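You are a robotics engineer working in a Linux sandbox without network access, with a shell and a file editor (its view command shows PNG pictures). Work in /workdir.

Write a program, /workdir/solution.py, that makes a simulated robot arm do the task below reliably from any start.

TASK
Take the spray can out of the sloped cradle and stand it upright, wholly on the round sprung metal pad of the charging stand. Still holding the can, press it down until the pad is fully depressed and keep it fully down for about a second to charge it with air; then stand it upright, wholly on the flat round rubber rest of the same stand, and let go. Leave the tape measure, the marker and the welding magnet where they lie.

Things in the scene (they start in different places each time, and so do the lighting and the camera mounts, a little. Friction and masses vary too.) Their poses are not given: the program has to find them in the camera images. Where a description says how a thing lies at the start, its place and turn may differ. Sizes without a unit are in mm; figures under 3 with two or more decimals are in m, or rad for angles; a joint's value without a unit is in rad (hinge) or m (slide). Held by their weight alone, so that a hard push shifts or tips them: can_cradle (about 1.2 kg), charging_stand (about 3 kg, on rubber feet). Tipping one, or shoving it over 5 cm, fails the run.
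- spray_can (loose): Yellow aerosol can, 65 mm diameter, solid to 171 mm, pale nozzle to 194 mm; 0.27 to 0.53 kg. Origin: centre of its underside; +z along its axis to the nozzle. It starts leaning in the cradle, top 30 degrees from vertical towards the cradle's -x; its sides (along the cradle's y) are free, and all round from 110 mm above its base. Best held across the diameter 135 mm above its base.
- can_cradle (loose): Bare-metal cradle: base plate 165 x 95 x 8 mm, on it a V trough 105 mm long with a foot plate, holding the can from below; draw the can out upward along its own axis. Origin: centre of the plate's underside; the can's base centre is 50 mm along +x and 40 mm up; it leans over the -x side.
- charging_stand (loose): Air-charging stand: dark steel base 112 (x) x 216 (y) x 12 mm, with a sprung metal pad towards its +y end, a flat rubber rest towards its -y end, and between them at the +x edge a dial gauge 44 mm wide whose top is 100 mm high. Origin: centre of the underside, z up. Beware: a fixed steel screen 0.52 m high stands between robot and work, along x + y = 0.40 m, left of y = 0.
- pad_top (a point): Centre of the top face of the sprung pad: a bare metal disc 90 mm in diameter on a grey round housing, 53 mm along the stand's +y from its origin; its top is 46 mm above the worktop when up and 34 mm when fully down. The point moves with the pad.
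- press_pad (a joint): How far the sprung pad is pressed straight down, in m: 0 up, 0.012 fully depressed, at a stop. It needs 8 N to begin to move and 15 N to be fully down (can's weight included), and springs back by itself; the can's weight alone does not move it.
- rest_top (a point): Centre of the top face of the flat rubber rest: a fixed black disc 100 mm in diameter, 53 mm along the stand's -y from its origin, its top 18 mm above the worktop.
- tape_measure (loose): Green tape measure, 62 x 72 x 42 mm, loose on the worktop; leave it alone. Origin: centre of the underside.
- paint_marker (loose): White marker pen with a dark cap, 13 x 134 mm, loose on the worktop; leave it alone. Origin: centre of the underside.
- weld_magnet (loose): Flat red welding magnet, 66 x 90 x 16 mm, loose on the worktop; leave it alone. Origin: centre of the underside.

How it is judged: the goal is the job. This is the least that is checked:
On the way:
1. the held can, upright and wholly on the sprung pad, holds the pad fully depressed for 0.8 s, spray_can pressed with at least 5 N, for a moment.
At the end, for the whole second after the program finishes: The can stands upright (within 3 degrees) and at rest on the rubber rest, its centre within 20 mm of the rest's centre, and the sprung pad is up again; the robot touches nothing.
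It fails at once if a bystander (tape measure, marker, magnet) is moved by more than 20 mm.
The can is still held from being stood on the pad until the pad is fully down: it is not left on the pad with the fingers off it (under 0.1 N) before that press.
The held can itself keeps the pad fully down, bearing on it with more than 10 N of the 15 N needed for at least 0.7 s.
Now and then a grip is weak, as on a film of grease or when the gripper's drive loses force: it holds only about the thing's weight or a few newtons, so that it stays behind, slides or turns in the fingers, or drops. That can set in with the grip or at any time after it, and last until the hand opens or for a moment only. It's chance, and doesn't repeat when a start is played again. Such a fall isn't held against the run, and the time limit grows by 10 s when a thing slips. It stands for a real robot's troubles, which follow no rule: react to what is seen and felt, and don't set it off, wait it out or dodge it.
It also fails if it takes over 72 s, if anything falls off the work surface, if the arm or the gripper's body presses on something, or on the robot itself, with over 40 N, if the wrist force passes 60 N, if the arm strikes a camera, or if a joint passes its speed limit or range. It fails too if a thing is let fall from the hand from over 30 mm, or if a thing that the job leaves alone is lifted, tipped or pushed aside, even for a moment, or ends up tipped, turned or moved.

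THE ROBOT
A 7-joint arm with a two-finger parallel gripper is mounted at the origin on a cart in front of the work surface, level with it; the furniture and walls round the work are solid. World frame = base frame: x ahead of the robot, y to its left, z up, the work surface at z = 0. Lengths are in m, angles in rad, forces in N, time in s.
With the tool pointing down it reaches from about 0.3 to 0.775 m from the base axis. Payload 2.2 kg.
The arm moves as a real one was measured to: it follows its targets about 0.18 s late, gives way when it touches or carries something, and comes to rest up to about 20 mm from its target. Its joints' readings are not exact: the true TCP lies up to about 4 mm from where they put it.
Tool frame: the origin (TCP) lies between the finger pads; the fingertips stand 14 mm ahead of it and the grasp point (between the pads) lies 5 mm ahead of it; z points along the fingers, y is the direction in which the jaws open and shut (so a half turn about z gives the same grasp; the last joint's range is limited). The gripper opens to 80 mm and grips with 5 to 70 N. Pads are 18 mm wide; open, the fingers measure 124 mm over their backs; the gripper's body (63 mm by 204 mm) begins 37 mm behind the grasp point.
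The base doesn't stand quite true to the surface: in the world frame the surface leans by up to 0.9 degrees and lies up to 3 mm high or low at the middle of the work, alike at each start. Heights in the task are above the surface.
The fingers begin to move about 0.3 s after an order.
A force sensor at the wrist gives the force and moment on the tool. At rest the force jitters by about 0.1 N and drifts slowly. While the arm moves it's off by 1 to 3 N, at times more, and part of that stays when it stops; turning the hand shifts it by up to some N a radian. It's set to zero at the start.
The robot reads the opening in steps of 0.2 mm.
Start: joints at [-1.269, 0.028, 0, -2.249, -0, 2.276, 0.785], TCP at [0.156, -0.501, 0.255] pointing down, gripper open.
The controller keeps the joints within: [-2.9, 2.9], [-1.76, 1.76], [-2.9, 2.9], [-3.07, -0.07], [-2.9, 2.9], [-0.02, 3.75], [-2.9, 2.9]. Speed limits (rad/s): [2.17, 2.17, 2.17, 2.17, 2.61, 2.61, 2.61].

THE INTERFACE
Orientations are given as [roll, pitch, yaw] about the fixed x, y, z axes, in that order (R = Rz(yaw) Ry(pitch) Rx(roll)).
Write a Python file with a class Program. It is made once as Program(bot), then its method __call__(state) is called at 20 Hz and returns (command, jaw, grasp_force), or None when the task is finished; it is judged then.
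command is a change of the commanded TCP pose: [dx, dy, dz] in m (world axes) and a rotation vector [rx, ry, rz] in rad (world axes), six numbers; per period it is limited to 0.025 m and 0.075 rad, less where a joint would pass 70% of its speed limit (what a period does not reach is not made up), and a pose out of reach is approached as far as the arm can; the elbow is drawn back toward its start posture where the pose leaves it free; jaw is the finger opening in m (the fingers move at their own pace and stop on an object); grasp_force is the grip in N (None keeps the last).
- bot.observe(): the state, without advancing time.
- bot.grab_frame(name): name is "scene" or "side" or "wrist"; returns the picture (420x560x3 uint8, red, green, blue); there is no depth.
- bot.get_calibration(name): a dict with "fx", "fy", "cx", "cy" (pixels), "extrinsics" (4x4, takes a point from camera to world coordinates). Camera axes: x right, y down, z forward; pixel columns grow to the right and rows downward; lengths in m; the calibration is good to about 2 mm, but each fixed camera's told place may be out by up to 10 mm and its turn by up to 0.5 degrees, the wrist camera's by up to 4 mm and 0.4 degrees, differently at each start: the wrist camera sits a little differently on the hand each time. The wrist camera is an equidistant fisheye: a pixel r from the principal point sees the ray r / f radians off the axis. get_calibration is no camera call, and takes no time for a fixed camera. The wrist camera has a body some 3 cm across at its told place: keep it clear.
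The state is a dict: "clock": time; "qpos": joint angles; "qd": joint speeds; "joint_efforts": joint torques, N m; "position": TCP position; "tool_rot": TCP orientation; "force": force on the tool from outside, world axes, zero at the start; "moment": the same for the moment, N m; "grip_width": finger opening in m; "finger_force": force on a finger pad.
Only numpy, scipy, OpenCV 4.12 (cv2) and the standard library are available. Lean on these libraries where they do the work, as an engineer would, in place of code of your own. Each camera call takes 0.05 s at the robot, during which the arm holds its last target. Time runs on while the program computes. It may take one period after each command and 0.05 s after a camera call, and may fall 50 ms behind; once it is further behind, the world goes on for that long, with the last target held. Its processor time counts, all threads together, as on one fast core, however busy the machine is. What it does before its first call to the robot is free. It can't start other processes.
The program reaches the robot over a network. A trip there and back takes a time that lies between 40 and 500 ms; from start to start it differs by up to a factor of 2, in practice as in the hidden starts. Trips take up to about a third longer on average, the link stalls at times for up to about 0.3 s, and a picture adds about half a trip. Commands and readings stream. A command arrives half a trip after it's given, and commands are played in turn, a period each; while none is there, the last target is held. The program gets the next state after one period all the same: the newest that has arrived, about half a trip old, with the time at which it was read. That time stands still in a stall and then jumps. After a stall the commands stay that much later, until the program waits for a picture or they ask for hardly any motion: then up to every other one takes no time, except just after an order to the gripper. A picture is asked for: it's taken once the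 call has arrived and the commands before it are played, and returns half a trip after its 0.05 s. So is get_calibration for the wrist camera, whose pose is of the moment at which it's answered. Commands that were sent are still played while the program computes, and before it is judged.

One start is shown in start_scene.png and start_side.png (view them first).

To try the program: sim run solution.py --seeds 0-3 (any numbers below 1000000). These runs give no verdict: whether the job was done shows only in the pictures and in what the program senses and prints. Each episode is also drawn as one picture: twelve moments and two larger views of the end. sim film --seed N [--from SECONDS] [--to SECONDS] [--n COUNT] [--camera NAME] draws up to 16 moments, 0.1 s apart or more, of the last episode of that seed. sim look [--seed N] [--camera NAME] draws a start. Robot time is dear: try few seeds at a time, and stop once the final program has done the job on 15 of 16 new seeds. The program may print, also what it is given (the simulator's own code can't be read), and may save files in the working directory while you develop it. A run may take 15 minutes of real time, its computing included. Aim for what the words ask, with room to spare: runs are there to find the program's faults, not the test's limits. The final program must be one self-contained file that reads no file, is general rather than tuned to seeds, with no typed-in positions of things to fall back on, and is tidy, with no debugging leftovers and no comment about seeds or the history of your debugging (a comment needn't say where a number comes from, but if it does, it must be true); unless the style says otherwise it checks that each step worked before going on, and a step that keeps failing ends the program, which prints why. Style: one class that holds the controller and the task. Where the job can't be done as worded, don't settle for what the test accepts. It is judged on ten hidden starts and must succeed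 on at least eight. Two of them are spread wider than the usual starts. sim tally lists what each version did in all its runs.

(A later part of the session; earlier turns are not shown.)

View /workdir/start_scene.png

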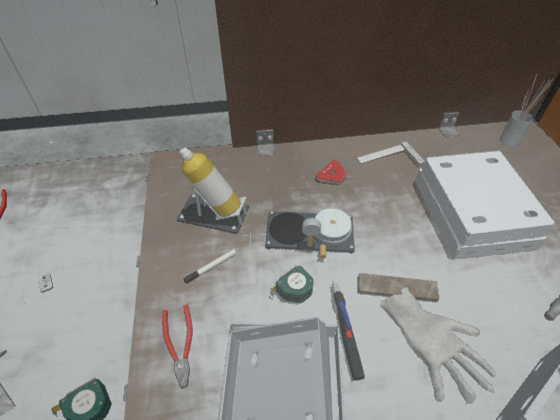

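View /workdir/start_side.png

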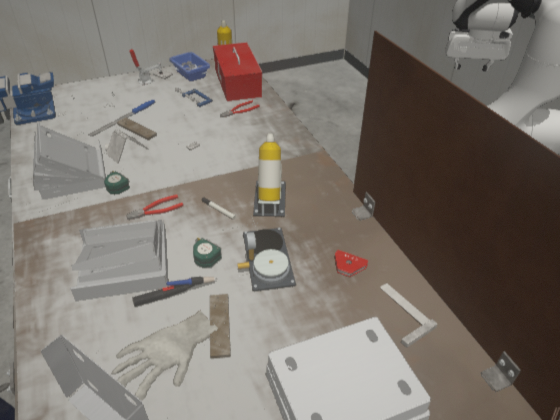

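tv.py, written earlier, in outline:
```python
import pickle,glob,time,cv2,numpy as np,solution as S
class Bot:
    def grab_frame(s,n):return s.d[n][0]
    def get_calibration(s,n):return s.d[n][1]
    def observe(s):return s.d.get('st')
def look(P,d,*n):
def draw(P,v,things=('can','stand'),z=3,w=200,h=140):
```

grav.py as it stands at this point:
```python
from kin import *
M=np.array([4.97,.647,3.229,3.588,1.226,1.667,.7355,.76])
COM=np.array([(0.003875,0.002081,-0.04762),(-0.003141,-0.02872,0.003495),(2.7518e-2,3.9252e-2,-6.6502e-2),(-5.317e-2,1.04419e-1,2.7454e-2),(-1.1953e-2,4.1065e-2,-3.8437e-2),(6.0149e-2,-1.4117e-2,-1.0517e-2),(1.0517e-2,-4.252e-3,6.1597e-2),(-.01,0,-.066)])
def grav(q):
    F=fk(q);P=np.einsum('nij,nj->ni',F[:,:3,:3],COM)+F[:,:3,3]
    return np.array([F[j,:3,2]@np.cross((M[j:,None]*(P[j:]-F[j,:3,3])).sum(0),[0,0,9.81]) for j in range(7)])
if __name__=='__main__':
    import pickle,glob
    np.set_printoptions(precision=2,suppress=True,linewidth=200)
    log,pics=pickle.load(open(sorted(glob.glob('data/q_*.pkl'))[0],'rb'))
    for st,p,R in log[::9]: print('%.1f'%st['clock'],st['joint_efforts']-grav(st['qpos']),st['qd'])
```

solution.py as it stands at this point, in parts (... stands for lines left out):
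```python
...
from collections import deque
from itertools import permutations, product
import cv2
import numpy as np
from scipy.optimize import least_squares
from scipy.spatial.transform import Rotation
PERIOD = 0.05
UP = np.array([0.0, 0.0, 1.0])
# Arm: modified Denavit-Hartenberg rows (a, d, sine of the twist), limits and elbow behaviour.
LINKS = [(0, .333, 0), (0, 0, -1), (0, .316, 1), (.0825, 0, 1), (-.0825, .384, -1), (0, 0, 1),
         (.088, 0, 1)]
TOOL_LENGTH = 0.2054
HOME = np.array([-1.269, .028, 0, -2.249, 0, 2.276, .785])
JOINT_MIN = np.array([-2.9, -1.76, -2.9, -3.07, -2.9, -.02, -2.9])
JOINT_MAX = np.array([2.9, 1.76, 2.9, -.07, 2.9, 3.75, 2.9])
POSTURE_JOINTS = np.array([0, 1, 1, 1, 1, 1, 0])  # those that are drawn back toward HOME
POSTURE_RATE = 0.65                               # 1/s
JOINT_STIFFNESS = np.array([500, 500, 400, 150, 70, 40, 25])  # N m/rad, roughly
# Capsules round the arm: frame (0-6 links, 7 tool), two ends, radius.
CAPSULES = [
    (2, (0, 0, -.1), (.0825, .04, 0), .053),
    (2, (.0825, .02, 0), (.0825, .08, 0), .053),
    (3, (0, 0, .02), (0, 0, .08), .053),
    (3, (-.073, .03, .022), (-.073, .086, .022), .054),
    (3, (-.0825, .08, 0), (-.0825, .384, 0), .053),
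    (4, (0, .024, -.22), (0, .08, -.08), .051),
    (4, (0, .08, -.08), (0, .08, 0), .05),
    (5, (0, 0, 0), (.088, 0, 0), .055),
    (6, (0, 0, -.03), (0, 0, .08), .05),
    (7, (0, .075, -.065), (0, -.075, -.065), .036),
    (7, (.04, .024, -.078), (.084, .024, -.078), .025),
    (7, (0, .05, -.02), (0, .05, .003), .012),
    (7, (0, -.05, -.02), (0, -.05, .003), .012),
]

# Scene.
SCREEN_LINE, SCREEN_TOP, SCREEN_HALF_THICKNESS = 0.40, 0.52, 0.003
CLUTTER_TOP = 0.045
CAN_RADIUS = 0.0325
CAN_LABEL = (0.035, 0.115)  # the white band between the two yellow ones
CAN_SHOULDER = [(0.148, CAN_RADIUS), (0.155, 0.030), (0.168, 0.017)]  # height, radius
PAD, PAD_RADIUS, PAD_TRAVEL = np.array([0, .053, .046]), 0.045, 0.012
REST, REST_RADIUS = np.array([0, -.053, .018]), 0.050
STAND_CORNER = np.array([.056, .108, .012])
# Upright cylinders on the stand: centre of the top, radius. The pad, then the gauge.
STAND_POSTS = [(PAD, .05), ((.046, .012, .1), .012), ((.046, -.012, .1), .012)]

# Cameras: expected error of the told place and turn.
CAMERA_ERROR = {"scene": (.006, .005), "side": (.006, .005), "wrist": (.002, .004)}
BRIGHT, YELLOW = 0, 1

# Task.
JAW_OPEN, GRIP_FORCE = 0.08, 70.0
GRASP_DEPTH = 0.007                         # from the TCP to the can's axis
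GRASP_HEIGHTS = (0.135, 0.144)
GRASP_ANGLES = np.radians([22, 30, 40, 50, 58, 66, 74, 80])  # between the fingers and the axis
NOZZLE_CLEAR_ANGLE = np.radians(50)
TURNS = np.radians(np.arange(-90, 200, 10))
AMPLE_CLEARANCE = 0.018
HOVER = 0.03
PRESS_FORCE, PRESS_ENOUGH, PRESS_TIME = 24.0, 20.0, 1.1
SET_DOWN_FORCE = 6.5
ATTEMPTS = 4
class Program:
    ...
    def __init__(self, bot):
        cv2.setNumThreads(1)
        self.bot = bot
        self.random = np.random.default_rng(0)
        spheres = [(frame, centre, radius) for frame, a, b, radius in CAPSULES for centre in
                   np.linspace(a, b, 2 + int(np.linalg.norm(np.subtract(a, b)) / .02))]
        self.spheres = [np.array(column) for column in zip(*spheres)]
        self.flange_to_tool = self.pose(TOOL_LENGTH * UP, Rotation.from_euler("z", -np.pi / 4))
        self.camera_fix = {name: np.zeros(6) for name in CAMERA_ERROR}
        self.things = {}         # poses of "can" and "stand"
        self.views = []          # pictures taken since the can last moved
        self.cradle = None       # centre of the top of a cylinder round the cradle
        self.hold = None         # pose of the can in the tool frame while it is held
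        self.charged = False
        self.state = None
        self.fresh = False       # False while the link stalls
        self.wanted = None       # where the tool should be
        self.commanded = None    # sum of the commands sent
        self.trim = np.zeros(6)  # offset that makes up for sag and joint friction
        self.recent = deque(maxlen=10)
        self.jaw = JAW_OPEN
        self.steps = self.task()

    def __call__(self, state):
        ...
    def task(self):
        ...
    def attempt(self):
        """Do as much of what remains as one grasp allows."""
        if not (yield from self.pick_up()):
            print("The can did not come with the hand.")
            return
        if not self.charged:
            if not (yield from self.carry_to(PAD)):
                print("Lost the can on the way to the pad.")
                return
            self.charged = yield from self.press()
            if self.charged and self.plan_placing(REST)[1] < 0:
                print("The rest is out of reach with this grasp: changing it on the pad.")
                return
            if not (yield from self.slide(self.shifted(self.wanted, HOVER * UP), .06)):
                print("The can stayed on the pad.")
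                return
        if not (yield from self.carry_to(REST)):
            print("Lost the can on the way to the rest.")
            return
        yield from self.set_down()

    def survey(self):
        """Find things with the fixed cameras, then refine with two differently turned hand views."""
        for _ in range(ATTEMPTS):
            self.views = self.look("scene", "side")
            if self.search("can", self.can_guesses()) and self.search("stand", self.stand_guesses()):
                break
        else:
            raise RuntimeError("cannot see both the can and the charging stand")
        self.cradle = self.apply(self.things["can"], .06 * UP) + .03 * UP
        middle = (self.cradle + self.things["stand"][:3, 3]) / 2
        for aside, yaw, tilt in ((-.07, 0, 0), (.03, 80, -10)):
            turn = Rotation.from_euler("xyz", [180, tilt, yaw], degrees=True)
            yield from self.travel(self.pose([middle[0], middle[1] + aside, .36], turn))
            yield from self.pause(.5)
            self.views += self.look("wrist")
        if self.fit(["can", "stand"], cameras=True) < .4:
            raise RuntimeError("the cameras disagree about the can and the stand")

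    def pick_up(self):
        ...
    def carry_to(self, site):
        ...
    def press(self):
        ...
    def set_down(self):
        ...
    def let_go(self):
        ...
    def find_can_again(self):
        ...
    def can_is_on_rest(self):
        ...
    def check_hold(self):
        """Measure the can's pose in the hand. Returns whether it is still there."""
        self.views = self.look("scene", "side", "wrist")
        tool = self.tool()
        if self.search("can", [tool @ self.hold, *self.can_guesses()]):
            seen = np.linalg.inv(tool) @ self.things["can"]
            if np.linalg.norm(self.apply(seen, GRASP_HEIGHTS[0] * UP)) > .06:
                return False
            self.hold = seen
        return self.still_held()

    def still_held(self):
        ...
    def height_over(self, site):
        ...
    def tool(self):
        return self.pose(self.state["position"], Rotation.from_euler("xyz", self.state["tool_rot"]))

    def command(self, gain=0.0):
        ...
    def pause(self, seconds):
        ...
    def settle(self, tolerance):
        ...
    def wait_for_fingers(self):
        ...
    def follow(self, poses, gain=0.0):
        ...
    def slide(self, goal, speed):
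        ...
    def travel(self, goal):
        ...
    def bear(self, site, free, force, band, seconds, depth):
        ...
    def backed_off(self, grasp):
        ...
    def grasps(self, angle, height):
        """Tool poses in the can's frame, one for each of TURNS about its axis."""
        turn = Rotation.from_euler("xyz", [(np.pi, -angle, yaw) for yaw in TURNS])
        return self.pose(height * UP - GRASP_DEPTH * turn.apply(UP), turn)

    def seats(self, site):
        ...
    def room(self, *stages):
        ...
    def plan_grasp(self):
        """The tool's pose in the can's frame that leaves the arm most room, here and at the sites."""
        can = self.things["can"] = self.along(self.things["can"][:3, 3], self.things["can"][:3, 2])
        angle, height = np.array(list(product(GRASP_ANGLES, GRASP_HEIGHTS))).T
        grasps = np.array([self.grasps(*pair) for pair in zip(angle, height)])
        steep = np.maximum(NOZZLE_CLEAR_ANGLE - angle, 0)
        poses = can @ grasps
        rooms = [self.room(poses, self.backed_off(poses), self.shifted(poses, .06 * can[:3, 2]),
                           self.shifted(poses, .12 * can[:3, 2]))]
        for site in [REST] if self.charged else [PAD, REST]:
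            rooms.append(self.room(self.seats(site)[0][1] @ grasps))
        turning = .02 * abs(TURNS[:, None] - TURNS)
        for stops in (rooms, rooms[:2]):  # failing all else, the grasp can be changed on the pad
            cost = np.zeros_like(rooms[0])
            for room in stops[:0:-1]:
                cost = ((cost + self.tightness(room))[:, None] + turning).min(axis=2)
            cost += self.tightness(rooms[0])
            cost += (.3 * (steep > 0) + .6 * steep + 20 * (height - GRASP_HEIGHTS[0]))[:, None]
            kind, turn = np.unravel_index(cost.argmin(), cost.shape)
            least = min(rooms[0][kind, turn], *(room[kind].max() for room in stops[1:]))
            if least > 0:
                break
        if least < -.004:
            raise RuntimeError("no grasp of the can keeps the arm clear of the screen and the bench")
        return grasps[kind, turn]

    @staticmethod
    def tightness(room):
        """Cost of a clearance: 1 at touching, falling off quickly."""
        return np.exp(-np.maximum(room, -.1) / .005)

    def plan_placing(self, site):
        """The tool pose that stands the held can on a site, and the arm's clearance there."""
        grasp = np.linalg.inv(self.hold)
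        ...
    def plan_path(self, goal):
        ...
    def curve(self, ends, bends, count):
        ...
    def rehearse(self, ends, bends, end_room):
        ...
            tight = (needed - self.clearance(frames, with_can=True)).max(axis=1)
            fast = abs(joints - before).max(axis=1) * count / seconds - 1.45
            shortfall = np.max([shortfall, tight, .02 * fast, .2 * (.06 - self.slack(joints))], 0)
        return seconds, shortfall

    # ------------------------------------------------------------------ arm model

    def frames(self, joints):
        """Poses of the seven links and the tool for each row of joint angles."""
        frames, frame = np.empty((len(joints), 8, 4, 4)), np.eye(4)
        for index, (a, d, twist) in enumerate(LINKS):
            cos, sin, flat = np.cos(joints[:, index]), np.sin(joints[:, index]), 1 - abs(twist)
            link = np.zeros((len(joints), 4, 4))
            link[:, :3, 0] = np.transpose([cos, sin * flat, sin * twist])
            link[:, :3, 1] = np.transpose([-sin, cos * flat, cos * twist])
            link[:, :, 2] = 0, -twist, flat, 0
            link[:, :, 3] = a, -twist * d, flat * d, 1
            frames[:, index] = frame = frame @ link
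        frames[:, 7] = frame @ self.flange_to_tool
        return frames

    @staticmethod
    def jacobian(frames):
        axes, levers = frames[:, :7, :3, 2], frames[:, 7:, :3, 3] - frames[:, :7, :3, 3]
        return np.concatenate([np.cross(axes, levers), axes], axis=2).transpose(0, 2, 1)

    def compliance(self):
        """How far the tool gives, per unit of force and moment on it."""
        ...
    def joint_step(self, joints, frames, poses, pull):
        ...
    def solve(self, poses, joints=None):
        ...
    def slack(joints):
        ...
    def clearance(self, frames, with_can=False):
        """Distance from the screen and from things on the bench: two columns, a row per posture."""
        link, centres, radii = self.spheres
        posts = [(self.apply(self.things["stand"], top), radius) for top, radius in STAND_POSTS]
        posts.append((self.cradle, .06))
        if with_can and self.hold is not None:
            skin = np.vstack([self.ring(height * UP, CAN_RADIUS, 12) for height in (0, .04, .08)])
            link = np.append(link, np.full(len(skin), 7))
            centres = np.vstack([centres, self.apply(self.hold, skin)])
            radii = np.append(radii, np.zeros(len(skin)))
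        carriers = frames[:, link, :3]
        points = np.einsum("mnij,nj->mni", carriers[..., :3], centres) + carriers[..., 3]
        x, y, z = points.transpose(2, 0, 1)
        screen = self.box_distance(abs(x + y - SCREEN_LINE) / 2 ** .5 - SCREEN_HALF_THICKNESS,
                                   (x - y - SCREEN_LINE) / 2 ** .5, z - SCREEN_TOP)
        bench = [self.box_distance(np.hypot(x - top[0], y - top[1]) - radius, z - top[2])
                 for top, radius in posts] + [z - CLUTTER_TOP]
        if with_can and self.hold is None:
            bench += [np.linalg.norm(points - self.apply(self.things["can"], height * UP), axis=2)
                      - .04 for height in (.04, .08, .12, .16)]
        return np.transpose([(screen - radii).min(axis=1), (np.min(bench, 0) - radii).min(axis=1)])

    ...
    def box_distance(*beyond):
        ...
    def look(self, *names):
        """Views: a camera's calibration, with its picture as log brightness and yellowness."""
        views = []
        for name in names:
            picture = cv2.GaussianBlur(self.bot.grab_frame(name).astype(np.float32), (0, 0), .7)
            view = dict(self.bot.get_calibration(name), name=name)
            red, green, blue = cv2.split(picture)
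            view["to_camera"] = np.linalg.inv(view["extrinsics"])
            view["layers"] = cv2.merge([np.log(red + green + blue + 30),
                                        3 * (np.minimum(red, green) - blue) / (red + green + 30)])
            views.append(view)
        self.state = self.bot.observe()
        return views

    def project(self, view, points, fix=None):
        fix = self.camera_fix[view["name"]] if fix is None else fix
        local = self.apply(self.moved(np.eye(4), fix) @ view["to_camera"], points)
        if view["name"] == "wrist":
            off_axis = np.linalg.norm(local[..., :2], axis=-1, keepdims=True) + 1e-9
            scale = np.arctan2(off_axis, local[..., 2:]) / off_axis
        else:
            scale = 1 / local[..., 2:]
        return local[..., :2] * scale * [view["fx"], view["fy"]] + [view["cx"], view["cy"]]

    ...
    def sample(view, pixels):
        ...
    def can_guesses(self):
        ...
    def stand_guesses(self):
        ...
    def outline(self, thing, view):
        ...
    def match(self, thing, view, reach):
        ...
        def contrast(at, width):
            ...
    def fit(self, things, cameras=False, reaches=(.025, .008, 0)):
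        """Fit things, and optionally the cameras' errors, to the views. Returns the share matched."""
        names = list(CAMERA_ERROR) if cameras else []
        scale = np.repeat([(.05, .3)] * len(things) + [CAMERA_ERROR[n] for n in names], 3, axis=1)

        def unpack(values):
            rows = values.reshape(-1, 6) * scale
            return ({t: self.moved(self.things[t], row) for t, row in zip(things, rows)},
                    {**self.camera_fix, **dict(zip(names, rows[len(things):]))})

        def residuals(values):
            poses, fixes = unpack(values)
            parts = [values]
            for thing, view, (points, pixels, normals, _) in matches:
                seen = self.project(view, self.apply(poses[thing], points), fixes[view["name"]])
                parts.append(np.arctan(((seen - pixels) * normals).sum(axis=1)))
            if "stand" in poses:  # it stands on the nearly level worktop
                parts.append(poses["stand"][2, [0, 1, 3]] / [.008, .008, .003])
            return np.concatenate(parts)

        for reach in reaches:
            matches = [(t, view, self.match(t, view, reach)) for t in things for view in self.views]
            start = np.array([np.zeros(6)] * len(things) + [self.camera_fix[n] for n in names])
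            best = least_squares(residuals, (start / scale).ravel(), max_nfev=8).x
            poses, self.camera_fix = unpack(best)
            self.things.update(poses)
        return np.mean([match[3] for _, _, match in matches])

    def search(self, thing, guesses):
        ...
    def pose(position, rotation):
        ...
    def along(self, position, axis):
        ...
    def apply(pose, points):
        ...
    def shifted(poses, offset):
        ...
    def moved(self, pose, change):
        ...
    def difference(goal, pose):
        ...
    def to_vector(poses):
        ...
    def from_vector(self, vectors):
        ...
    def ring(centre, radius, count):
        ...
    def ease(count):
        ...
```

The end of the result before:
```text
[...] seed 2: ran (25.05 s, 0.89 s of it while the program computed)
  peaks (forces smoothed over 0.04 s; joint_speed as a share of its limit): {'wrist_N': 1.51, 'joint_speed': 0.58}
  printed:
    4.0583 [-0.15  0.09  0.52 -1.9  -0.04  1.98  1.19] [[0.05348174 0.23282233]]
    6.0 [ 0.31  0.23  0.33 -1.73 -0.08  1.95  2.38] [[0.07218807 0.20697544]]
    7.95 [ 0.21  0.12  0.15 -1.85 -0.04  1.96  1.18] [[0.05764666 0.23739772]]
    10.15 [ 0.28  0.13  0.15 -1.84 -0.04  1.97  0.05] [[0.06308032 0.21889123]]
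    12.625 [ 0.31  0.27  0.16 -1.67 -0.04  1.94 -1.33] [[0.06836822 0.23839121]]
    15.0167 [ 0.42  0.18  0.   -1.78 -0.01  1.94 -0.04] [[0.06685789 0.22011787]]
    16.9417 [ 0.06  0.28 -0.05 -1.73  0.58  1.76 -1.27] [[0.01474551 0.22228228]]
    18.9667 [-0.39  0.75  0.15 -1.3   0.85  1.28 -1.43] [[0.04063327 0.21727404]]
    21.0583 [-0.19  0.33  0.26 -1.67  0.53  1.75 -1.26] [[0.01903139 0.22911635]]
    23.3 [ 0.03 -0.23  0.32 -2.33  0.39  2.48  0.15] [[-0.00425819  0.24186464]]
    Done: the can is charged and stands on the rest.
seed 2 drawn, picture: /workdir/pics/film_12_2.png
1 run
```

```bash
cd /workdir; cat > ba.py <<'E'
from tv import *
from grav import grav
from scipy.optimize import least_squares
for f in sorted(glob.glob('data/k_*.pkl'))+sorted(glob.glob('data/q_*.pkl')):
    pics=pickle.load(open(f,'rb'));pics=pics[1][:1]+pics[1][2:] if 'q_' in f else pics;P=S.Program(Bot())
    if len(pics)<3:continue
    print(f)
    P.views=look(P,pics[0],'scene','side');P.search('can',P.can_guesses());P.search('stand',P.stand_guesses())
    for d in pics[1:]:
        v=look(P,d,'wrist');v[0]['q']=d['st']['qpos'];v[0]['tau']=d['st']['joint_efforts'];v[0]['res']=d['st']['joint_efforts']-grav(d['st']['qpos'])-[0,-1.3,0,1.5,0,0,0];P.views+=v
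    M=[(t,k,v,P.match(t,v,.025)) for t in P.things for k,v in enumerate(P.views)]
    M=[]
    for k,v in enumerate(list(P.views)):
        T=dict(P.things);V=P.views;P.views=[v]
        for t in T:P.fit([t]);M.append((t,k,v,P.match(t,v,0)))
        P.things=T;P.views=V
    for name,sj,sf,sr in[('none',0,0,0),('joints',.02,0,0),('flex',0,.02,0),('backlash',0,0,.02),('j+f',.02,.02,0),('j+b',.02,0,.02)]:
        sc=np.r_[[.05]*12,[.006]*12,[.002]*3,[.004]*3,.002*(sj>0),[sj]*6,[sf+sr]*7]
        def res(x):
            y=x*sc;T={t:P.moved(P.things[t],y[6*i:6*i+6]) for i,t in enumerate(P.things)};o=[x]
            W=P.views[2:];q=np.array([v['q'] for v in W]);ex=np.array([v['tau']/[3,30,5,20,1.5,2,.5] if sf else np.clip(v['res']/[1,1,1,1,.8,.5,.5],-1,1) for v in W])
            C=P.frames(q)[:,7]@np.linalg.inv(P.frames(q+y[30:37]+ex*y[37:])[:,7])
            for t,k,v,(p,px,n,_) in M:
                v=dict(v)
                if k>=2:v['to_camera']=v['to_camera']@C[k-2]
                j=12+6*min(k,2);r=((P.project(v,P.apply(T[t],p),y[j:j+6])-px)*n).sum(1);o.append(r/(1+r*r)**.25)
            res.T=T;return np.concatenate(o)
        r=least_squares(res,sc*0,max_nfev=25);y=r.x*sc;res(r.x)
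        print(name,'%.0f'%r.cost,len(r.fun),'can',res.T['can'][:3,3],'pad',P.apply(res.T['stand'],S.PAD),res.T['stand'][:2,2],'\n   fix',y[12:30],'\n   ',y[30:37],y[37:])
E
export OMP_NUM_THREADS=1 OPENBLAS_NUM_THREADS=1; python3 ba.py
```

```text
data/k_1799218713683.pkl
none 1115 2459 can [0.412  0.3689 0.0392] pad [0.6751 0.2055 0.0465] [-0.0054  0.0116] 
   fix [ 0.0017 -0.0014  0.0042 -0.0085  0.0181 -0.0139 -0.0203 -0.0154  0.0108 -0.0214  0.0046  0.0026  0.0022  0.0047  0.0048 -0.0016 -0.0199  0.0591] 
    [0. 0. 0. 0. 0. 0. 0.] [0. 0. 0. 0. 0. 0. 0.]
joints 448 2459 can [0.4092 0.3775 0.0476] pad [0.6689 0.2106 0.0472] [ 0.0114 -0.0115] 
   fix [ 0.004   0.0003  0.0043 -0.0095  0.0072 -0.008  -0.0085 -0.0019 -0.0005 -0.0097 -0.0053  0.0035 -0.0006  0.0016  0.0033 -0.0045  0.003   0.0035] 
    [-0.0003 -0.0039 -0.0039 -0.0019  0.0248 -0.0052 -0.0533] [0. 0. 0. 0. 0. 0. 0.]
flex 813 2459 can [0.4067 0.3709 0.0393] pad [0.6657 0.2031 0.0399] [0.0129 0.0077] 
   fix [ 0.0044 -0.0032 -0.0044 -0.0125  0.0107 -0.0168 -0.0029 -0.0106 -0.0043 -0.0149 -0.0128  0.0031  0.0016  0.0028  0.0067 -0.003  -0.0128  0.0415] 
    [-0.  0. -0. -0. -0.  0. -0.] [ 0.0058 -0.0106  0.004   0.0001  0.0084 -0.0076  0.0001]
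backlash 1077 2459 can [0.4118 0.3699 0.0381] pad [0.6746 0.2062 0.0452] [-0.0013  0.01  ] 
   fix [ 0.0018 -0.0025  0.0029 -0.0085  0.017  -0.0144 -0.0184 -0.0157  0.0095 -0.0205  0.0033  0.0022  0.0016  0.0052  0.0024 -0.0002 -0.0176  0.056 ] 
    [-0.  0. -0.  0.  0.  0. -0.] [-0.0012  0.0034 -0.0013  0.0008  0.0017  0.001  -0.001 ]
j+f 440 2459 can [0.4092 0.3806 0.0451] pad [0.669  0.2143 0.0443] [ 0.0123 -0.0137] 
   fix [ 0.0022 -0.0017  0.0032 -0.0081  0.0063 -0.0061 -0.008  -0.0032 -0.0004 -0.0077 -0.0046  0.0042 -0.0004  0.0019  0.0023 -0.0042  0.0026  0.0032] 
    [-0.0007  0.002   0.0003 -0.0004  0.0254 -0.0013 -0.0512] [-0.0061  0.0003 -0.0037  0.0004  0.0001 -0.      0.    ]
j+b 445 2459 can [0.4098 0.3775 0.0477] pad [0.6693 0.2103 0.0474] [ 0.0117 -0.0122] 
   fix [ 0.0046  0.0003  0.0045 -0.0094  0.007  -0.0089 -0.0077 -0.0018 -0.0008 -0.0099 -0.0055  0.0025 -0.0006  0.0015  0.0038 -0.0044  0.0031  0.0036] 
    [ 0.0001 -0.0028 -0.005  -0.0013  0.0256 -0.0043 -0.0534] [-0.0008 -0.0009  0.0005 -0.0003 -0.0001 -0.      0.0001]
data/q_1799216022070.pkl
none 441 1171 can [0.4999 0.4353 0.0393] pad [0.5444 0.1944 0.0427] [0.0229 0.0152] 
   fix [ 0.0122 -0.0108 -0.0027 -0.0025  0.0077 -0.028   0.0105 -0.0044 -0.0006 -0.0174 -0.0076 -0.0138 -0.004   0.002  -0.0018  0.0013 -0.0035  0.0221] 
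    [0. 0. 0. 0. 0. 0. 0.] [0. 0. 0. 0. 0. 0. 0.]
joints 108 1171 can [0.4902 0.4495 0.0481] pad [0.5395 0.2103 0.0483] [ 0.0236 -0.0095] 
   fix [ 0.0017 -0.0042  0.0022  0.0015  0.0025 -0.0054 -0.0013  0.0007  0.0019 -0.0091  0.0011 -0.0013 -0.0004  0.0017  0.0025 -0.0029 -0.0031  0.0004] 
    [ 0.0004 -0.0051  0.0056 -0.0075  0.0235 -0.0009 -0.0428] [0. 0. 0. 0. 0. 0. 0.]
flex 204 1171 can [0.4973 0.4418 0.0557] pad [0.5431 0.2018 0.0581] [ 0.0145 -0.0031] 
   fix [ 0.0095 -0.0023  0.0064 -0.0032  0.0042 -0.0193  0.0053  0.0022  0.0004 -0.0176 -0.003  -0.0119  0.0025  0.003  -0.0017  0.0045 -0.0076  0.0329] 
    [ 0. -0.  0. -0. -0. -0. -0.] [ 0.0207  0.0269  0.0129 -0.0082  0.0288 -0.002   0.0071]
backlash 187 1171 can [0.4704 0.4471 0.0325] pad [0.5198 0.2078 0.0363] [0.0404 0.0183] 
   fix [-0.004  -0.0092 -0.0142 -0.0071 -0.0006 -0.0148 -0.006  -0.016   0.0104 -0.0117 -0.0092  0.0067 -0.0033  0.0002  0.0003  0.0033  0.0042  0.0079] 
    [ 0. -0. -0.  0. -0.  0. -0.] [-0.0363 -0.006  -0.0298 -0.0256 -0.0198 -0.0102 -0.0185]
j+f 106 1171 can [0.4901 0.4505 0.0457] pad [0.5398 0.2116 0.0456] [ 0.0232 -0.0109] 
   fix [ 0.0011 -0.0053  0.0009  0.0028  0.0023 -0.004  -0.002  -0.0002  0.0015 -0.0078  0.0021 -0.0004 -0.0005  0.0013  0.0006 -0.0017 -0.0018  0.0011] 
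    [-0.      0.0061  0.0077 -0.0006  0.0206  0.0001 -0.0425] [-0.0026  0.0065 -0.0012 -0.0043  0.004   0.0028  0.0013]
j+b 105 1171 can [0.4884 0.4535 0.0446] pad [0.5378 0.2142 0.044 ] [ 0.0252 -0.012 ] 
   fix [ 0.0001 -0.0063  0.0005  0.0027  0.     -0.0039 -0.0012 -0.0017  0.002  -0.0065  0.001  -0.001  -0.0003  0.001   0.0005 -0.0043 -0.0007  0.0014] 
    [ 0.0001 -0.0003  0.0076  0.0052  0.0252  0.0035 -0.0397] [-0.0041  0.0014 -0.0016 -0.0135  0.0004 -0.0017 -0.0001]
data/q_1799216022310.pkl
none 440 1265 can [0.5323 0.2    0.0399] pad [0.4156 0.4632 0.0383] [ 0.0191 -0.002 ] 
   fix [ 0.0023  0.0057 -0.0016 -0.0016  0.0086 -0.0243  0.0031 -0.0049  0.0024 -0.0065  0.0005 -0.0113 -0.0008  0.0016 -0.0006  0.001  -0.0165  0.021 ] 
    [0. 0. 0. 0. 0. 0. 0.] [0. 0. 0. 0. 0. 0. 0.]
joints 175 1265 can [0.5278 0.2114 0.0428] pad [0.4098 0.4736 0.0489] [ 0.0198 -0.0183] 
   fix [-0.0031  0.0052  0.0012 -0.0032  0.0013 -0.0036  0.0013 -0.0021 -0.003  -0.0012  0.0016 -0.0021 -0.0032  0.0016  0.0019 -0.0031 -0.003   0.0015] 
    [ 0.     -0.0035 -0.0008 -0.0082  0.0242  0.0019 -0.0428] [0. 0. 0. 0. 0. 0. 0.]
flex 250 1265 can [0.5212 0.1987 0.0494] pad [0.4053 0.4626 0.0495] [0.0136 0.0015] 
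   fix [-0.0038  0.0125 -0.0043 -0.0085  0.0084 -0.0239  0.     -0.0042  0.0014 -0.0097 -0.0047 -0.0074  0.0022  0.0024 -0.0002  0.0033 -0.0136  0.0285] 
    [ 0.  0. -0. -0.  0.  0. -0.] [ 0.0196  0.0271  0.0057 -0.0191  0.0175 -0.0074  0.0069]
backlash 244 1265 can [0.5157 0.205  0.0282] pad [0.3981 0.4677 0.0268] [0.0397 0.002 ] 
   fix [-0.0049 -0.0002 -0.0183 -0.0067  0.0024 -0.0163 -0.0019 -0.0116  0.0047  0.0005 -0.0052  0.0028 -0.0036  0.0026 -0.0053  0.0077 -0.0103  0.002 ] 
    [ 0. -0.  0.  0.  0. -0.  0.] [-0.0156  0.005  -0.0204 -0.0185 -0.0083  0.0032 -0.0069]
j+f 172 1265 can [0.5289 0.2117 0.0387] pad [0.4103 0.4735 0.0437] [ 0.0206 -0.0154] 
   fix [-0.0032  0.0026 -0.0018 -0.0022  0.0019 -0.0038  0.0012 -0.004  -0.0025 -0.0004  0.0024  0.0001 -0.0015  0.0001  0.0018 -0.0032 -0.0027  0.0011] 
    [-0.0004  0.0172  0.0026  0.0084  0.014   0.0115 -0.0409] [-0.0059  0.0052  0.0057 -0.0065  0.0069 -0.0053  0.0004]
j+b 168 1265 can [0.5249 0.213  0.0348] pad [0.4071 0.4753 0.041 ] [ 0.0279 -0.018 ] 
   fix [-0.0038  0.0008 -0.0042 -0.003  -0.0005 -0.0018  0.0013 -0.0049 -0.003   0.0022  0.0003 -0.0004 -0.0017  0.0006  0.0007 -0.0018 -0.0034  0.0008] 
    [-0.0002  0.0092 -0.0027  0.0022  0.0236  0.0095 -0.0386] [-0.0101  0.0042 -0.0034 -0.0117 -0.0017 -0.0009 -0.0024]
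```

```bash
cd /workdir; cat > ba2.py <<'E'
from tv import *
from scipy.optimize import least_squares
sets=[]
for f in sorted(glob.glob('data/k_*.pkl'))+sorted(glob.glob('data/q_*.pkl')):
    pics=pickle.load(open(f,'rb'));pics=pics[1][:1]+pics[1][2:] if 'q_' in f else pics;P=S.Program(Bot())
    if len(pics)<3:continue
    P.views=look(P,pics[0],'scene','side');P.search('can',P.can_guesses());P.search('stand',P.stand_guesses())
    o=np.array([0,-.004,0,-.004,.025,0,-.048])
    for d in pics[1:]:
        v=look(P,d,'wrist')[0];q=d['st']['qpos'];v['q']=q+o;v['to_camera']=v['to_camera']@P.frames(q[None])[0,7]@np.linalg.inv(P.frames(v['q'][None])[0,7]);P.views.append(v)
    print(P.fit(['can','stand'],True,(.025,.01,0,0)));show(P)
    sets.append((P,[(t,k,v,P.match(t,v,0)) for t in P.things for k,v in enumerate(P.views)]))
sc=np.r_[np.tile(np.r_[[.05]*12,[.006]*12,[.002]*3,[.004]*3],3),.01,[.03]*6]
def res(x):
    Y=x*sc;o=[x];res.d=[];res.T=[]
    for s,(P,M) in enumerate(sets):
        y=Y[30*s:];T={t:P.moved(P.things[t],y[6*i:6*i+6]) for i,t in enumerate(P.things)};res.T.append(T)
        q=np.array([v['q'] for v in P.views[2:]]);C=P.frames(q)[:,7]@np.linalg.inv(P.frames(q+Y[90:])[:,7])
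        for t,k,v,(p,px,n,_) in M:
            v=dict(v)
            if k>=2:v['to_camera']=v['to_camera']@C[k-2]
            j=12+6*min(k,2);r=((P.project(v,P.apply(T[t],p),y[j:j+6])-px)*n).sum(1);o.append(r/(1+r*r)**.25)
            if t=='can':res.d.append(np.c_[p[:,2],r,r*0+min(k,2)])
    return np.concatenate(o)
r=least_squares(res,sc*0,max_nfev=25);Y=r.x*sc;print(r.cost,o+Y[90:],np.sqrt(np.diag(np.linalg.inv(r.jac.T@r.jac)))[90:]*sc[90:]);res(r.x)
for s,(P,M) in enumerate(sets):P.things=res.T[s];show(P);print(Y[30*s+12:30*s+30])
d=np.vstack(res.d)
for a,b in[(-1,.001),(.001,.034),(.034,.036),(.114,.116),(.116,.147),(.147,.149),(.149,.156),(.156,.17)]:
    print(a,b,[(m.sum().item(),np.median(d[m,1]).round(2).item()) for k in range(3) for m in[(d[:,0]>a)&(d[:,0]<=b)&(d[:,2]==k)] if m.any()])
E
export OMP_NUM_THREADS=1 OPENBLAS_NUM_THREADS=1; python3 ba2.py
```

```text
0.8469557062558127
 can [0.4102 0.3805 0.0463] lean 30.7 az -80.5 pad [0.6689 0.2134 0.0449] rest [0.6559 0.1085 0.0158] n [ 0.0128 -0.012 ]
0.8365958284283472
 can [0.4938 0.4485 0.0471] lean 30.8 az -79.5 pad [0.5422 0.2092 0.0463] rest [0.6244 0.1433 0.0161] n [ 0.0176 -0.0105]
0.8711964222406673
 can [0.528  0.2144 0.0448] lean 30.9 az -46.5 pad [0.4099 0.4753 0.0493] rest [0.4523 0.3787 0.0192] n [ 0.0134 -0.0159]
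456.4901854077991 [ 0.0026 -0.0032 -0.0028 -0.0023  0.026  -0.0034 -0.0495] [0.0025 0.0012 0.0015 0.0012 0.0005 0.0008 0.0024]
 can [0.409  0.3803 0.0472] lean 30.7 az -80.2 pad [0.668  0.2135 0.0458] rest [0.655  0.1086 0.0165] n [ 0.018  -0.0143]
[ 0.0037 -0.0012  0.004  -0.0094  0.0047 -0.0075 -0.0058 -0.0009  0.0017 -0.0071 -0.0069  0.0041 -0.0004  0.0027  0.0019 -0.0024  0.0026  0.0037]
 can [0.4921 0.4487 0.0479] lean 30.9 az -79.0 pad [0.5412 0.2095 0.0474] rest [0.6233 0.1437 0.0165] n [ 0.0263 -0.0105]
[ 0.0034 -0.005  -0.0003  0.0019  0.0025 -0.0039 -0.0004  0.0032  0.0008 -0.0077  0.0014 -0.0033  0.001   0.0021  0.0001 -0.0038 -0.0037 -0.0026]
 can [0.5271 0.2143 0.0453] lean 30.9 az -46.3 pad [0.4089 0.4752 0.0507] rest [0.4511 0.3788 0.02  ] n [ 0.0196 -0.0194]
[-0.0035  0.0047  0.0021 -0.0041 -0.0003 -0.0015  0.0002 -0.0016 -0.0007 -0.0008  0.0027  0.0006 -0.0027  0.0017  0.0011 -0.0032 -0.002  -0.0024]
-1 0.001 [(51, -0.18), (53, -0.22), (134, 0.12)]
0.001 0.034 [(41, 0.17), (47, 0.11), (128, -0.38)]
0.034 0.036 [(47, -0.09), (52, 0.12), (141, 0.01)]
0.114 0.116 [(52, 0.64), (53, 1.07), (198, 0.32)]
0.116 0.147 [(45, -0.06), (46, 0.27), (261, -0.15)]
0.147 0.149 [(12, 0.05), (6, 0.42), (269, -0.07)]
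0.149 0.156 [(31, 0.48), (18, 0.76), (225, 0.27)]
0.156 0.17 [(22, 0.53), (19, 1.1), (14, 0.74)]
```

```bash
cd /workdir; cat > ed.py <<'E'
def edit(*pairs,f='/workdir/solution.py'):
    s=open(f).read()
    for a,b in pairs:
        assert s.count(a)==1,(s.count(a),a)
        s=s.replace(a,b)
    open(f,'w').write(s)
def between(a,b,new,f='/workdir/solution.py'):
    s=open(f).read();i=s.index(a);j=s.index(b,i);open(f,'w').write(s[:i]+new+s[j:])
E
python3 - <<'E'
from ed import *
edit(
('POSTURE_JOINTS = np','JOINT_OFFSETS = np.array([.002, -.003, -.002, -.002, .026, -.003, -.049])  # true less read\nPOSTURE_JOINTS = np'),
('(0.035, 0.115)','(0.035, 0.114)'),('(0.155, 0.030), (0.168, 0.017)','(0.156, 0.030), (0.169, 0.017)'),
('''# Cameras: expected error of the told place and turn.
CAMERA_ERROR = {"scene": (.006, .005), "side": (.006, .005), "wrist": (.002, .004)}''',
'''# Expected calibration errors: of each camera's place and turn, and of joints 2-4 and 5-7.
CALIBRATION_ERROR = {"scene": (.005, .004), "side": (.005, .004), "wrist": (.0015, .003),
                     "joints": (.0005, .002)}'''),
('''GRASP_HEIGHTS = (0.135, 0.144)
GRASP_ANGLES = np.radians([22, 30, 40, 50, 58, 66, 74, 80])  # between the fingers and the axis
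NOZZLE_CLEAR_ANGLE = np.radians(50)''',
'''BEST_HEIGHT, TOP_HEIGHT = 0.135, 0.143      # of the grasp over the can's base
# Grasps as (degrees between the fingers and the can's axis, height). The wrist camera is on top
# at positive angles. Steep grasps are high, to keep the palm off the can's shoulder.
GRASPS = [*product((-50, -40, -30, -22, 22, 30, 40, 50, 58, 66, 76, 86), [TOP_HEIGHT]),
          *product((-50, 50, 58, 66, 76, 86), [BEST_HEIGHT])]
NOZZLE_CLEAR_ANGLE = 50'''),
('self.camera_fix = {name: np.zeros(6) for name in CAMERA_ERROR}','self.fixes = {name: np.zeros(6) for name in CALIBRATION_ERROR}'),
('GRASP_HEIGHTS[0] * UP','BEST_HEIGHT * UP'),
('''return self.pose(self.state["position"], Rotation.from_euler("xyz", self.state["tool_rot"]))''','''return self.frames(self.state["qpos"][None])[0, 7]'''),
('(np.pi, -angle, yaw)','(np.pi, -np.radians(angle), yaw)'),
('''        angle, height = np.array(list(product(GRASP_ANGLES, GRASP_HEIGHTS))).T
        grasps = np.array([self.grasps(*pair) for pair in zip(angle, height)])
        steep = np.maximum(NOZZLE_CLEAR_ANGLE - angle, 0)
''','''        grasps = np.array([self.grasps(*kind) for kind in GRASPS])
        angle, height = np.transpose(GRASPS)
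        dislike = .02 * np.maximum(NOZZLE_CLEAR_ANGLE - abs(angle), 0) + .15 * (height > BEST_HEIGHT)
'''),
('''    def frames(self, joints):
        """Poses of the seven links and the tool for each row of joint angles."""
''','''    def frames(self, joints, offsets=None):
        """Poses of the seven links and the tool for each row of joint readings."""
        joints = joints + (self.joint_offsets(self.fixes) if offsets is None else offsets)
'''),
('''    @staticmethod
    def jacobian''','''    @staticmethod
    def joint_offsets(fixes):
        return JOINT_OFFSETS + np.append(0, fixes["joints"])

    @staticmethod
    def jacobian'''),
('(x - y - SCREEN_LINE) / 2 ** .5, z','(x - y - SCREEN_LINE) / 2 ** .5 - .003, z'),
('posts.append((self.cradle, .06))','posts.append((self.cradle, .07))'),
('+ .03 * UP\n        middle','+ .04 * UP\n        middle'),
('''            views.append(view)
        self.state = self.bot.observe()
''','''            self.state = self.bot.observe()
            if name == "wrist":
                view["joints"] = self.state["qpos"][None]
                view["from_tool"] = view["to_camera"] @ self.frames(view["joints"], 0.0)[0, 7]
            views.append(view)
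'''),
('''    def project(self, view, points, fix=None):
        fix = self.camera_fix[view["name"]] if fix is None else fix
        local = self.apply(self.moved(np.eye(4), fix) @ view["to_camera"], points)
''','''    def to_camera(self, view, fixes):
        """From the world to a view's camera, with the calibration errors taken out."""
        told = view["to_camera"]
        if view["name"] == "wrist":
            tool = self.frames(view["joints"], self.joint_offsets(fixes))[0, 7]
            told = view["from_tool"] @ np.linalg.inv(tool)
        return self.moved(np.eye(4), fixes[view["name"]]) @ told

    def project(self, view, points, to_camera=None):
        to_camera = self.to_camera(view, self.fixes) if to_camera is None else to_camera
        local = self.apply(to_camera, points)
'''),
('list(CAMERA_ERROR) if','list(CALIBRATION_ERROR) if'),
('''        scale = np.repeat([(.05, .3)] * len(things) + [CAMERA_ERROR[n] for n in names], 3, axis=1)''','''        scale = np.repeat([(.05, .3)] * len(things) + [CALIBRATION_ERROR[n] for n in names], 3, 1)'''),
('{**self.camera_fix,','{**self.fixes,'),
('''            parts = [values]
''','''            parts = [values]
            to_camera = {id(view): self.to_camera(view, fixes) for view in self.views}
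'''),
('points), fixes[view["name"]])','points), to_camera[id(view)])'),
('[self.camera_fix[n] for','[self.fixes[n] for'),('poses, self.camera_fix =','poses, self.fixes ='),
('[.008, .008, .003]','[.005, .005, .003]'),('max_nfev=8','max_nfev=6, ftol=.01, method="trf"'),
('''            if self.charged and self.plan_placing(REST)[1] < 0:
                print("The rest is out of reach with this grasp: changing it on the pad.")''','''            if self.charged and self.change_grasp:
                print("Changing the grasp on the pad, to reach the rest clear of the screen.")'''),
('''        self.charged = False
''','''        self.charged = False
        self.change_grasp = False
'''),
)
edit((', method="trf"',''))
between('        for site in [REST] if self.charged','    @staticmethod\n    def tightness','''        rooms += [self.room(self.seats(site)[0][1] @ grasps) for site in (PAD, REST)]
        here, pad, rest = map(self.tightness, rooms)
        here = here + dislike[:, None]

        def then(cost):
            return (cost[:, None] + .02 * abs(TURNS[:, None] - TURNS)).min(axis=2)

        cost = here + then(rest if self.charged else pad + then(rest))
        two_grasps = here + then(pad) + .3 + (rest + dislike[:, None]).min()
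        self.change_grasp = not self.charged and two_grasps.min() < cost.min()
        best = np.unravel_index((two_grasps if self.change_grasp else cost).argmin(), cost.shape)
        if rooms[0][best] < -.006:
            raise RuntimeError("no grasp of the can keeps the arm clear of the screen and the bench")
        return grasps[best]

''')
E
cat > cc.py <<'E'
import solution as S,numpy as np
P=S.Program(None);P.things['stand']=np.eye(4);P.cradle=np.zeros(3)
Q=np.array([[.5934,.5568,.0608,-1.569,-.049,2.12,.83],[.6284,.4754,.0133,-1.946,-.026,2.85,.81],[.2982,.4988,.2642,-1.8215,.62,2.249,-1.09],[.0301,.3961,.1051,-1.7317,-.067,2.12,.84],[0.5883, 0.5199, 0.0197, -1.8742, -0.0342, 2.6141, 0.8192],[0.5968, 0.2552, -0.1295, -2.0208, -0.9246, 2.1397, 2.7869]])
print((P.clearance(P.frames(Q))[:,0]*1000).round(1))
E
export OMP_NUM_THREADS=1 OPENBLAS_NUM_THREADS=1; python3 cc.py; python3 tv.py; python3 dry.py 0 32
```

```text
[ 1.4  0.2 -1.8 -2.2  1.5 -3.5]
1 [[ 0.1149 -0.4977  0.8597]
 [ 0.4821  0.4677  0.0289]] True 0.04666399955749512
[array([0.5732, 0.1786]), array([0.4879, 0.2334]), array([0.5732, 0.1966]), array([0.5011, 0.3992])] True 0.1296858787536621
 can [0.4867 0.4518 0.0551] lean 30.9 az -78.8 pad [0.5297 0.2093 0.0472] rest [0.615  0.1464 0.0191] n [0.0032 0.0022]
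0 noz[0.56 0.4 ] pad[0.63 0.16] rest[0.63 0.05] r0.63 t37 cpu1.5 v1.3 min[ 1. 11.] | grasp th30 h143 y-53 t-5 c4 | pad y-50 t-30 c1 | grasp th76 h135 y100 t-76 c41 | rest y100 t-76 c46 Changing the grasp on the pad, to reach the rest clear of the screen.  
1 noz[0.62 0.1 ] pad[0.51 0.49] rest[0.52 0.39] r0.65 t37 cpu1.6 v2.0 min[ 4. 15.] | grasp th40 h143 y-57 t69 c15 | pad y180 t39 c4 | rest y139 t40 c8  
2 noz[0.53 0.38] pad[0.55 0.14] rest[0.63 0.08] r0.64 t36 cpu1.3 v1.1 min[ 4. 11.] | grasp th50 h143 y126 t24 c8 | pad y99 t50 c4 | rest y-59 t50 c18  
3 noz[0.59 0.1 ] pad[0.43 0.39] rest[0.51 0.33] r0.61 t31 cpu1.2 v1.1 min[11. 21.] | grasp th40 h143 y-60 t69 c21 | pad y109 t40 c16 | rest y119 t40 c11  
4 noz[0.53 0.34] pad[0.62 0.15] rest[0.71 0.11] r0.72 t38 cpu1.4 v1.1 min[-1. 17.] | grasp th50 h143 y108 t20 c12 | pad y119 t49 c-1 | rest y-89 t50 c14  
5 noz[0.59 0.1 ] pad[0.52 0.47] rest[0.58 0.38] r0.69 t34 cpu1.3 v1.1 min[-4. 18.] | grasp th50 h143 y-70 t79 c18 | pad y179 t49 c9 | rest y169 t49 c-0  
6 noz[0.58 0.37] pad[0.6  0.16] rest[0.64 0.06] r0.64 t34 cpu1.4 v1.4 min[ 2. 12.] | grasp th40 h143 y136 t13 c3 | pad y119 t40 c4 | grasp th76 h135 y110 t-76 c33 | rest y110 t-76 c50 Changing the grasp on the pad, to reach the rest clear of the screen.  
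7 noz[0.62 0.15] pad[0.49 0.47] rest[0.57 0.4 ] r0.70 t38 cpu1.6 v1.2 min[ 5. 18.] | grasp th40 h143 y108 t-69 c14 | pad y-30 t-39 c11 | grasp th22 h143 y-30 t-22 c19 | rest y0 t-21 c5 Changing the grasp on the pad, to reach the rest clear of the screen.  
8 noz[0.51 0.33] pad[0.58 0.23] rest[0.61 0.13] r0.62 t39 cpu1.5 v1.1 min[ 4. 10.] | grasp th50 h143 y121 t20 c13 | pad y129 t49 c4 | grasp th86 h135 y120 t-86 c15 | rest y120 t-86 c25 Changing the grasp on the pad, to reach the rest clear of the screen.  
9 noz[0.58 0.1 ] pad[0.52 0.41] rest[0.59 0.32] r0.67 t32 cpu1.2 v1.2 min[ 4. 19.] | grasp th30 h143 y121 t-59 c9 | pad y-29 t-29 c13 | rest y-30 t-29 c4  
10 noz[0.52 0.31] pad[0.62 0.13] rest[0.71 0.07] r0.71 t38 cpu1.4 v1.1 min[ 0. 20.] | grasp th40 h143 y91 t10 c11 | pad y119 t39 c0 | rest y-79 t40 c10  
11 noz[0.6  0.16] pad[0.44 0.43] rest[0.51 0.35] r0.61 t35 cpu1.5 v1.1 min[-0. 11.] | grasp th40 h143 y-63 t67 c3 | pad y129 t39 c11 | rest y129 t40 c8  
12 noz[0.57 0.39] pad[0.58 0.23] rest[0.59 0.13] r0.61 t35 cpu1.5 v1.1 min[ 0. 10.] | grasp th30 h143 y136 t6 c3 | pad y109 t30 c10 | grasp th86 h135 y120 t-86 c14 | rest y120 t-86 c34 Changing the grasp on the pad, to reach the rest clear of the screen.  
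13 noz[0.59 0.16] pad[0.51 0.46] rest[0.6 0.4] r0.72 t45 cpu1.9 v10.5 min[-38.  12.] | grasp th50 h135 y-79 t79 c12 | pad y179 t49 c7 | grasp th22 h143 y-10 t-21 c15 | rest y30 t-21 c-1 Changing the grasp on the pad, to reach the rest clear of the screen.  
14 noz[0.54 0.36] pad[0.61 0.15] rest[0.69 0.08] r0.69 t35 cpu1.2 v1.1 min[-1. 23.] | grasp th50 h143 y130 t20 c13 | pad y119 t50 c-1 | rest y-79 t50 c23  
15 noz[0.65 0.07] pad[0.52 0.48] rest[0.55 0.37] r0.67 t32 cpu1.2 v1.1 min[ 7. 19.] | grasp th40 h143 y90 t-69 c19 | pad y-9 t-39 c7 | rest y-30 t-40 c7  
16 noz[0.53 0.29] pad[0.62 0.18] rest[0.62 0.07] r0.63 t37 cpu1.4 v1.1 min[-2. 15.] | grasp th50 h143 y109 t20 c10 | pad y129 t49 c-2 | rest y-59 t50 c23  
17 noz[0.61 0.1 ] pad[0.52 0.4 ] rest[0.58 0.31] r0.66 t32 cpu1.2 v1.1 min[ 5. 21.] | grasp th30 h143 y109 t-59 c19 | pad y-39 t-29 c15 | rest y-40 t-30 c5  
18 noz[0.58 0.36] pad[0.59 0.21] rest[0.62 0.1 ] r0.62 t38 cpu1.5 v1.1 min[ 3. 14.] | grasp th30 h143 y117 t2 c4 | pad y119 t29 c8 | grasp th86 h135 y120 t-86 c18 | rest y120 t-86 c30 Changing the grasp on the pad, to reach the rest clear of the screen.  
19 noz[0.62 0.14] pad[0.49 0.49] rest[0.52 0.39] r0.65 t34 cpu1.3 v1.1 min[ 5. 19.] | grasp th40 h143 y-80 t69 c13 | pad y159 t39 c7 | rest y139 t40 c9  
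20 noz[0.51 0.3 ] pad[0.59 0.18] rest[0.59 0.07] r0.60 t36 cpu1.2 v1.1 min[ 2. 17.] | grasp th50 h143 y102 t20 c14 | pad y119 t49 c2 | rest y-49 t50 c11  
21 noz[0.66 0.17] pad[0.51 0.44] rest[0.58 0.36] r0.69 t17 cpu1.0 v15.8 min[-56. -17.] | grasp th50 h143 y-80 t79 c-56 Giving up: no path keeps the arm clear of the screen and the bench 
22 noz[0.52 0.41] pad[0.6  0.15] rest[0.6  0.04] r0.60 t36 cpu1.2 v1.1 min[-1. 20.] | grasp th50 h143 y128 t20 c14 | pad y119 t50 c-1 | rest y-49 t50 c20  
23 noz[0.66 0.15] pad[0.53 0.46] rest[0.54 0.35] r0.64 t21 cpu1.0 v1.1 min[17. 19.] | grasp th50 h143 y-80 t79 c19 Giving up: no path keeps the arm clear of the screen and the bench 
24 noz[0.53 0.36] pad[0.57 0.16] rest[0.63 0.08] r0.63 t36 cpu1.2 v1.1 min[ 3. 22.] | grasp th50 h143 y119 t20 c14 | pad y109 t50 c3 | rest y-59 t50 c20  
25 noz[0.58 0.07] pad[0.47 0.39] rest[0.49 0.28] r0.56 t32 cpu1.1 v1.1 min[11. 21.] | grasp th40 h143 y-70 t69 c21 | pad y119 t39 c15 | rest y99 t40 c11  
26 noz[0.56 0.36] pad[0.62 0.15] rest[0.61 0.05] r0.61 t34 cpu1.4 v1.4 min[ 1. 22.] | grasp th40 h143 y129 t10 c10 | pad y119 t39 c1 | grasp th76 h135 y100 t-76 c32 | rest y100 t-76 c46 Changing the grasp on the pad, to reach the rest clear of the screen.  
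27 noz[0.69 0.14] pad[0.54 0.42] rest[0.54 0.32] r0.62 t19 cpu1.1 v14.4 min[-54.  18.] | grasp th50 h143 y-79 t79 c18 Giving up: no path keeps the arm clear of the screen and the bench 
28 noz[0.47 0.33] pad[0.61 0.21] rest[0.69 0.14] r0.71 t39 cpu1.5 v1.1 min[-5. 18.] | grasp th50 h143 y81 t20 c17 | pad y139 t49 c-1 | grasp th86 h135 y110 t-86 c30 | rest y100 t-86 c29 Changing the grasp on the pad, to reach the rest clear of the screen.  
29 noz[0.6  0.05] pad[0.44 0.44] rest[0.49 0.34] r0.60 t32 cpu1.1 v1.1 min[10. 19.] | grasp th40 h143 y-70 t69 c19 | pad y129 t39 c11 | rest y119 t40 c10  
30 noz[0.55 0.39] pad[0.59 0.18] rest[0.58 0.07] r0.59 t36 cpu1.2 v1.1 min[ 2. 12.] | grasp th50 h143 y146 t23 c4 | pad y119 t50 c2 | rest y-49 t50 c11  
31 noz[0.66 0.05] pad[0.52 0.38] rest[0.59 0.3 ] r0.67 t28 cpu1.1 v1.5 min[ 4. 21.] | grasp th22 h143 y110 t-51 c21 | pad y-49 t-21 c16 | rest y-40 t-21 c4  
Traceback (most recent call last):
  File "/workdir/tv.py", line 26, in <module>
    if i!=2:t=time.time();print(P.fit(['can','stand'],True),time.time()-t,P.camera_fix['wrist']);show(P)
                                                                          ^^^^^^^^^^^^
AttributeError: 'Program' object has no attribute 'camera_fix'
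```

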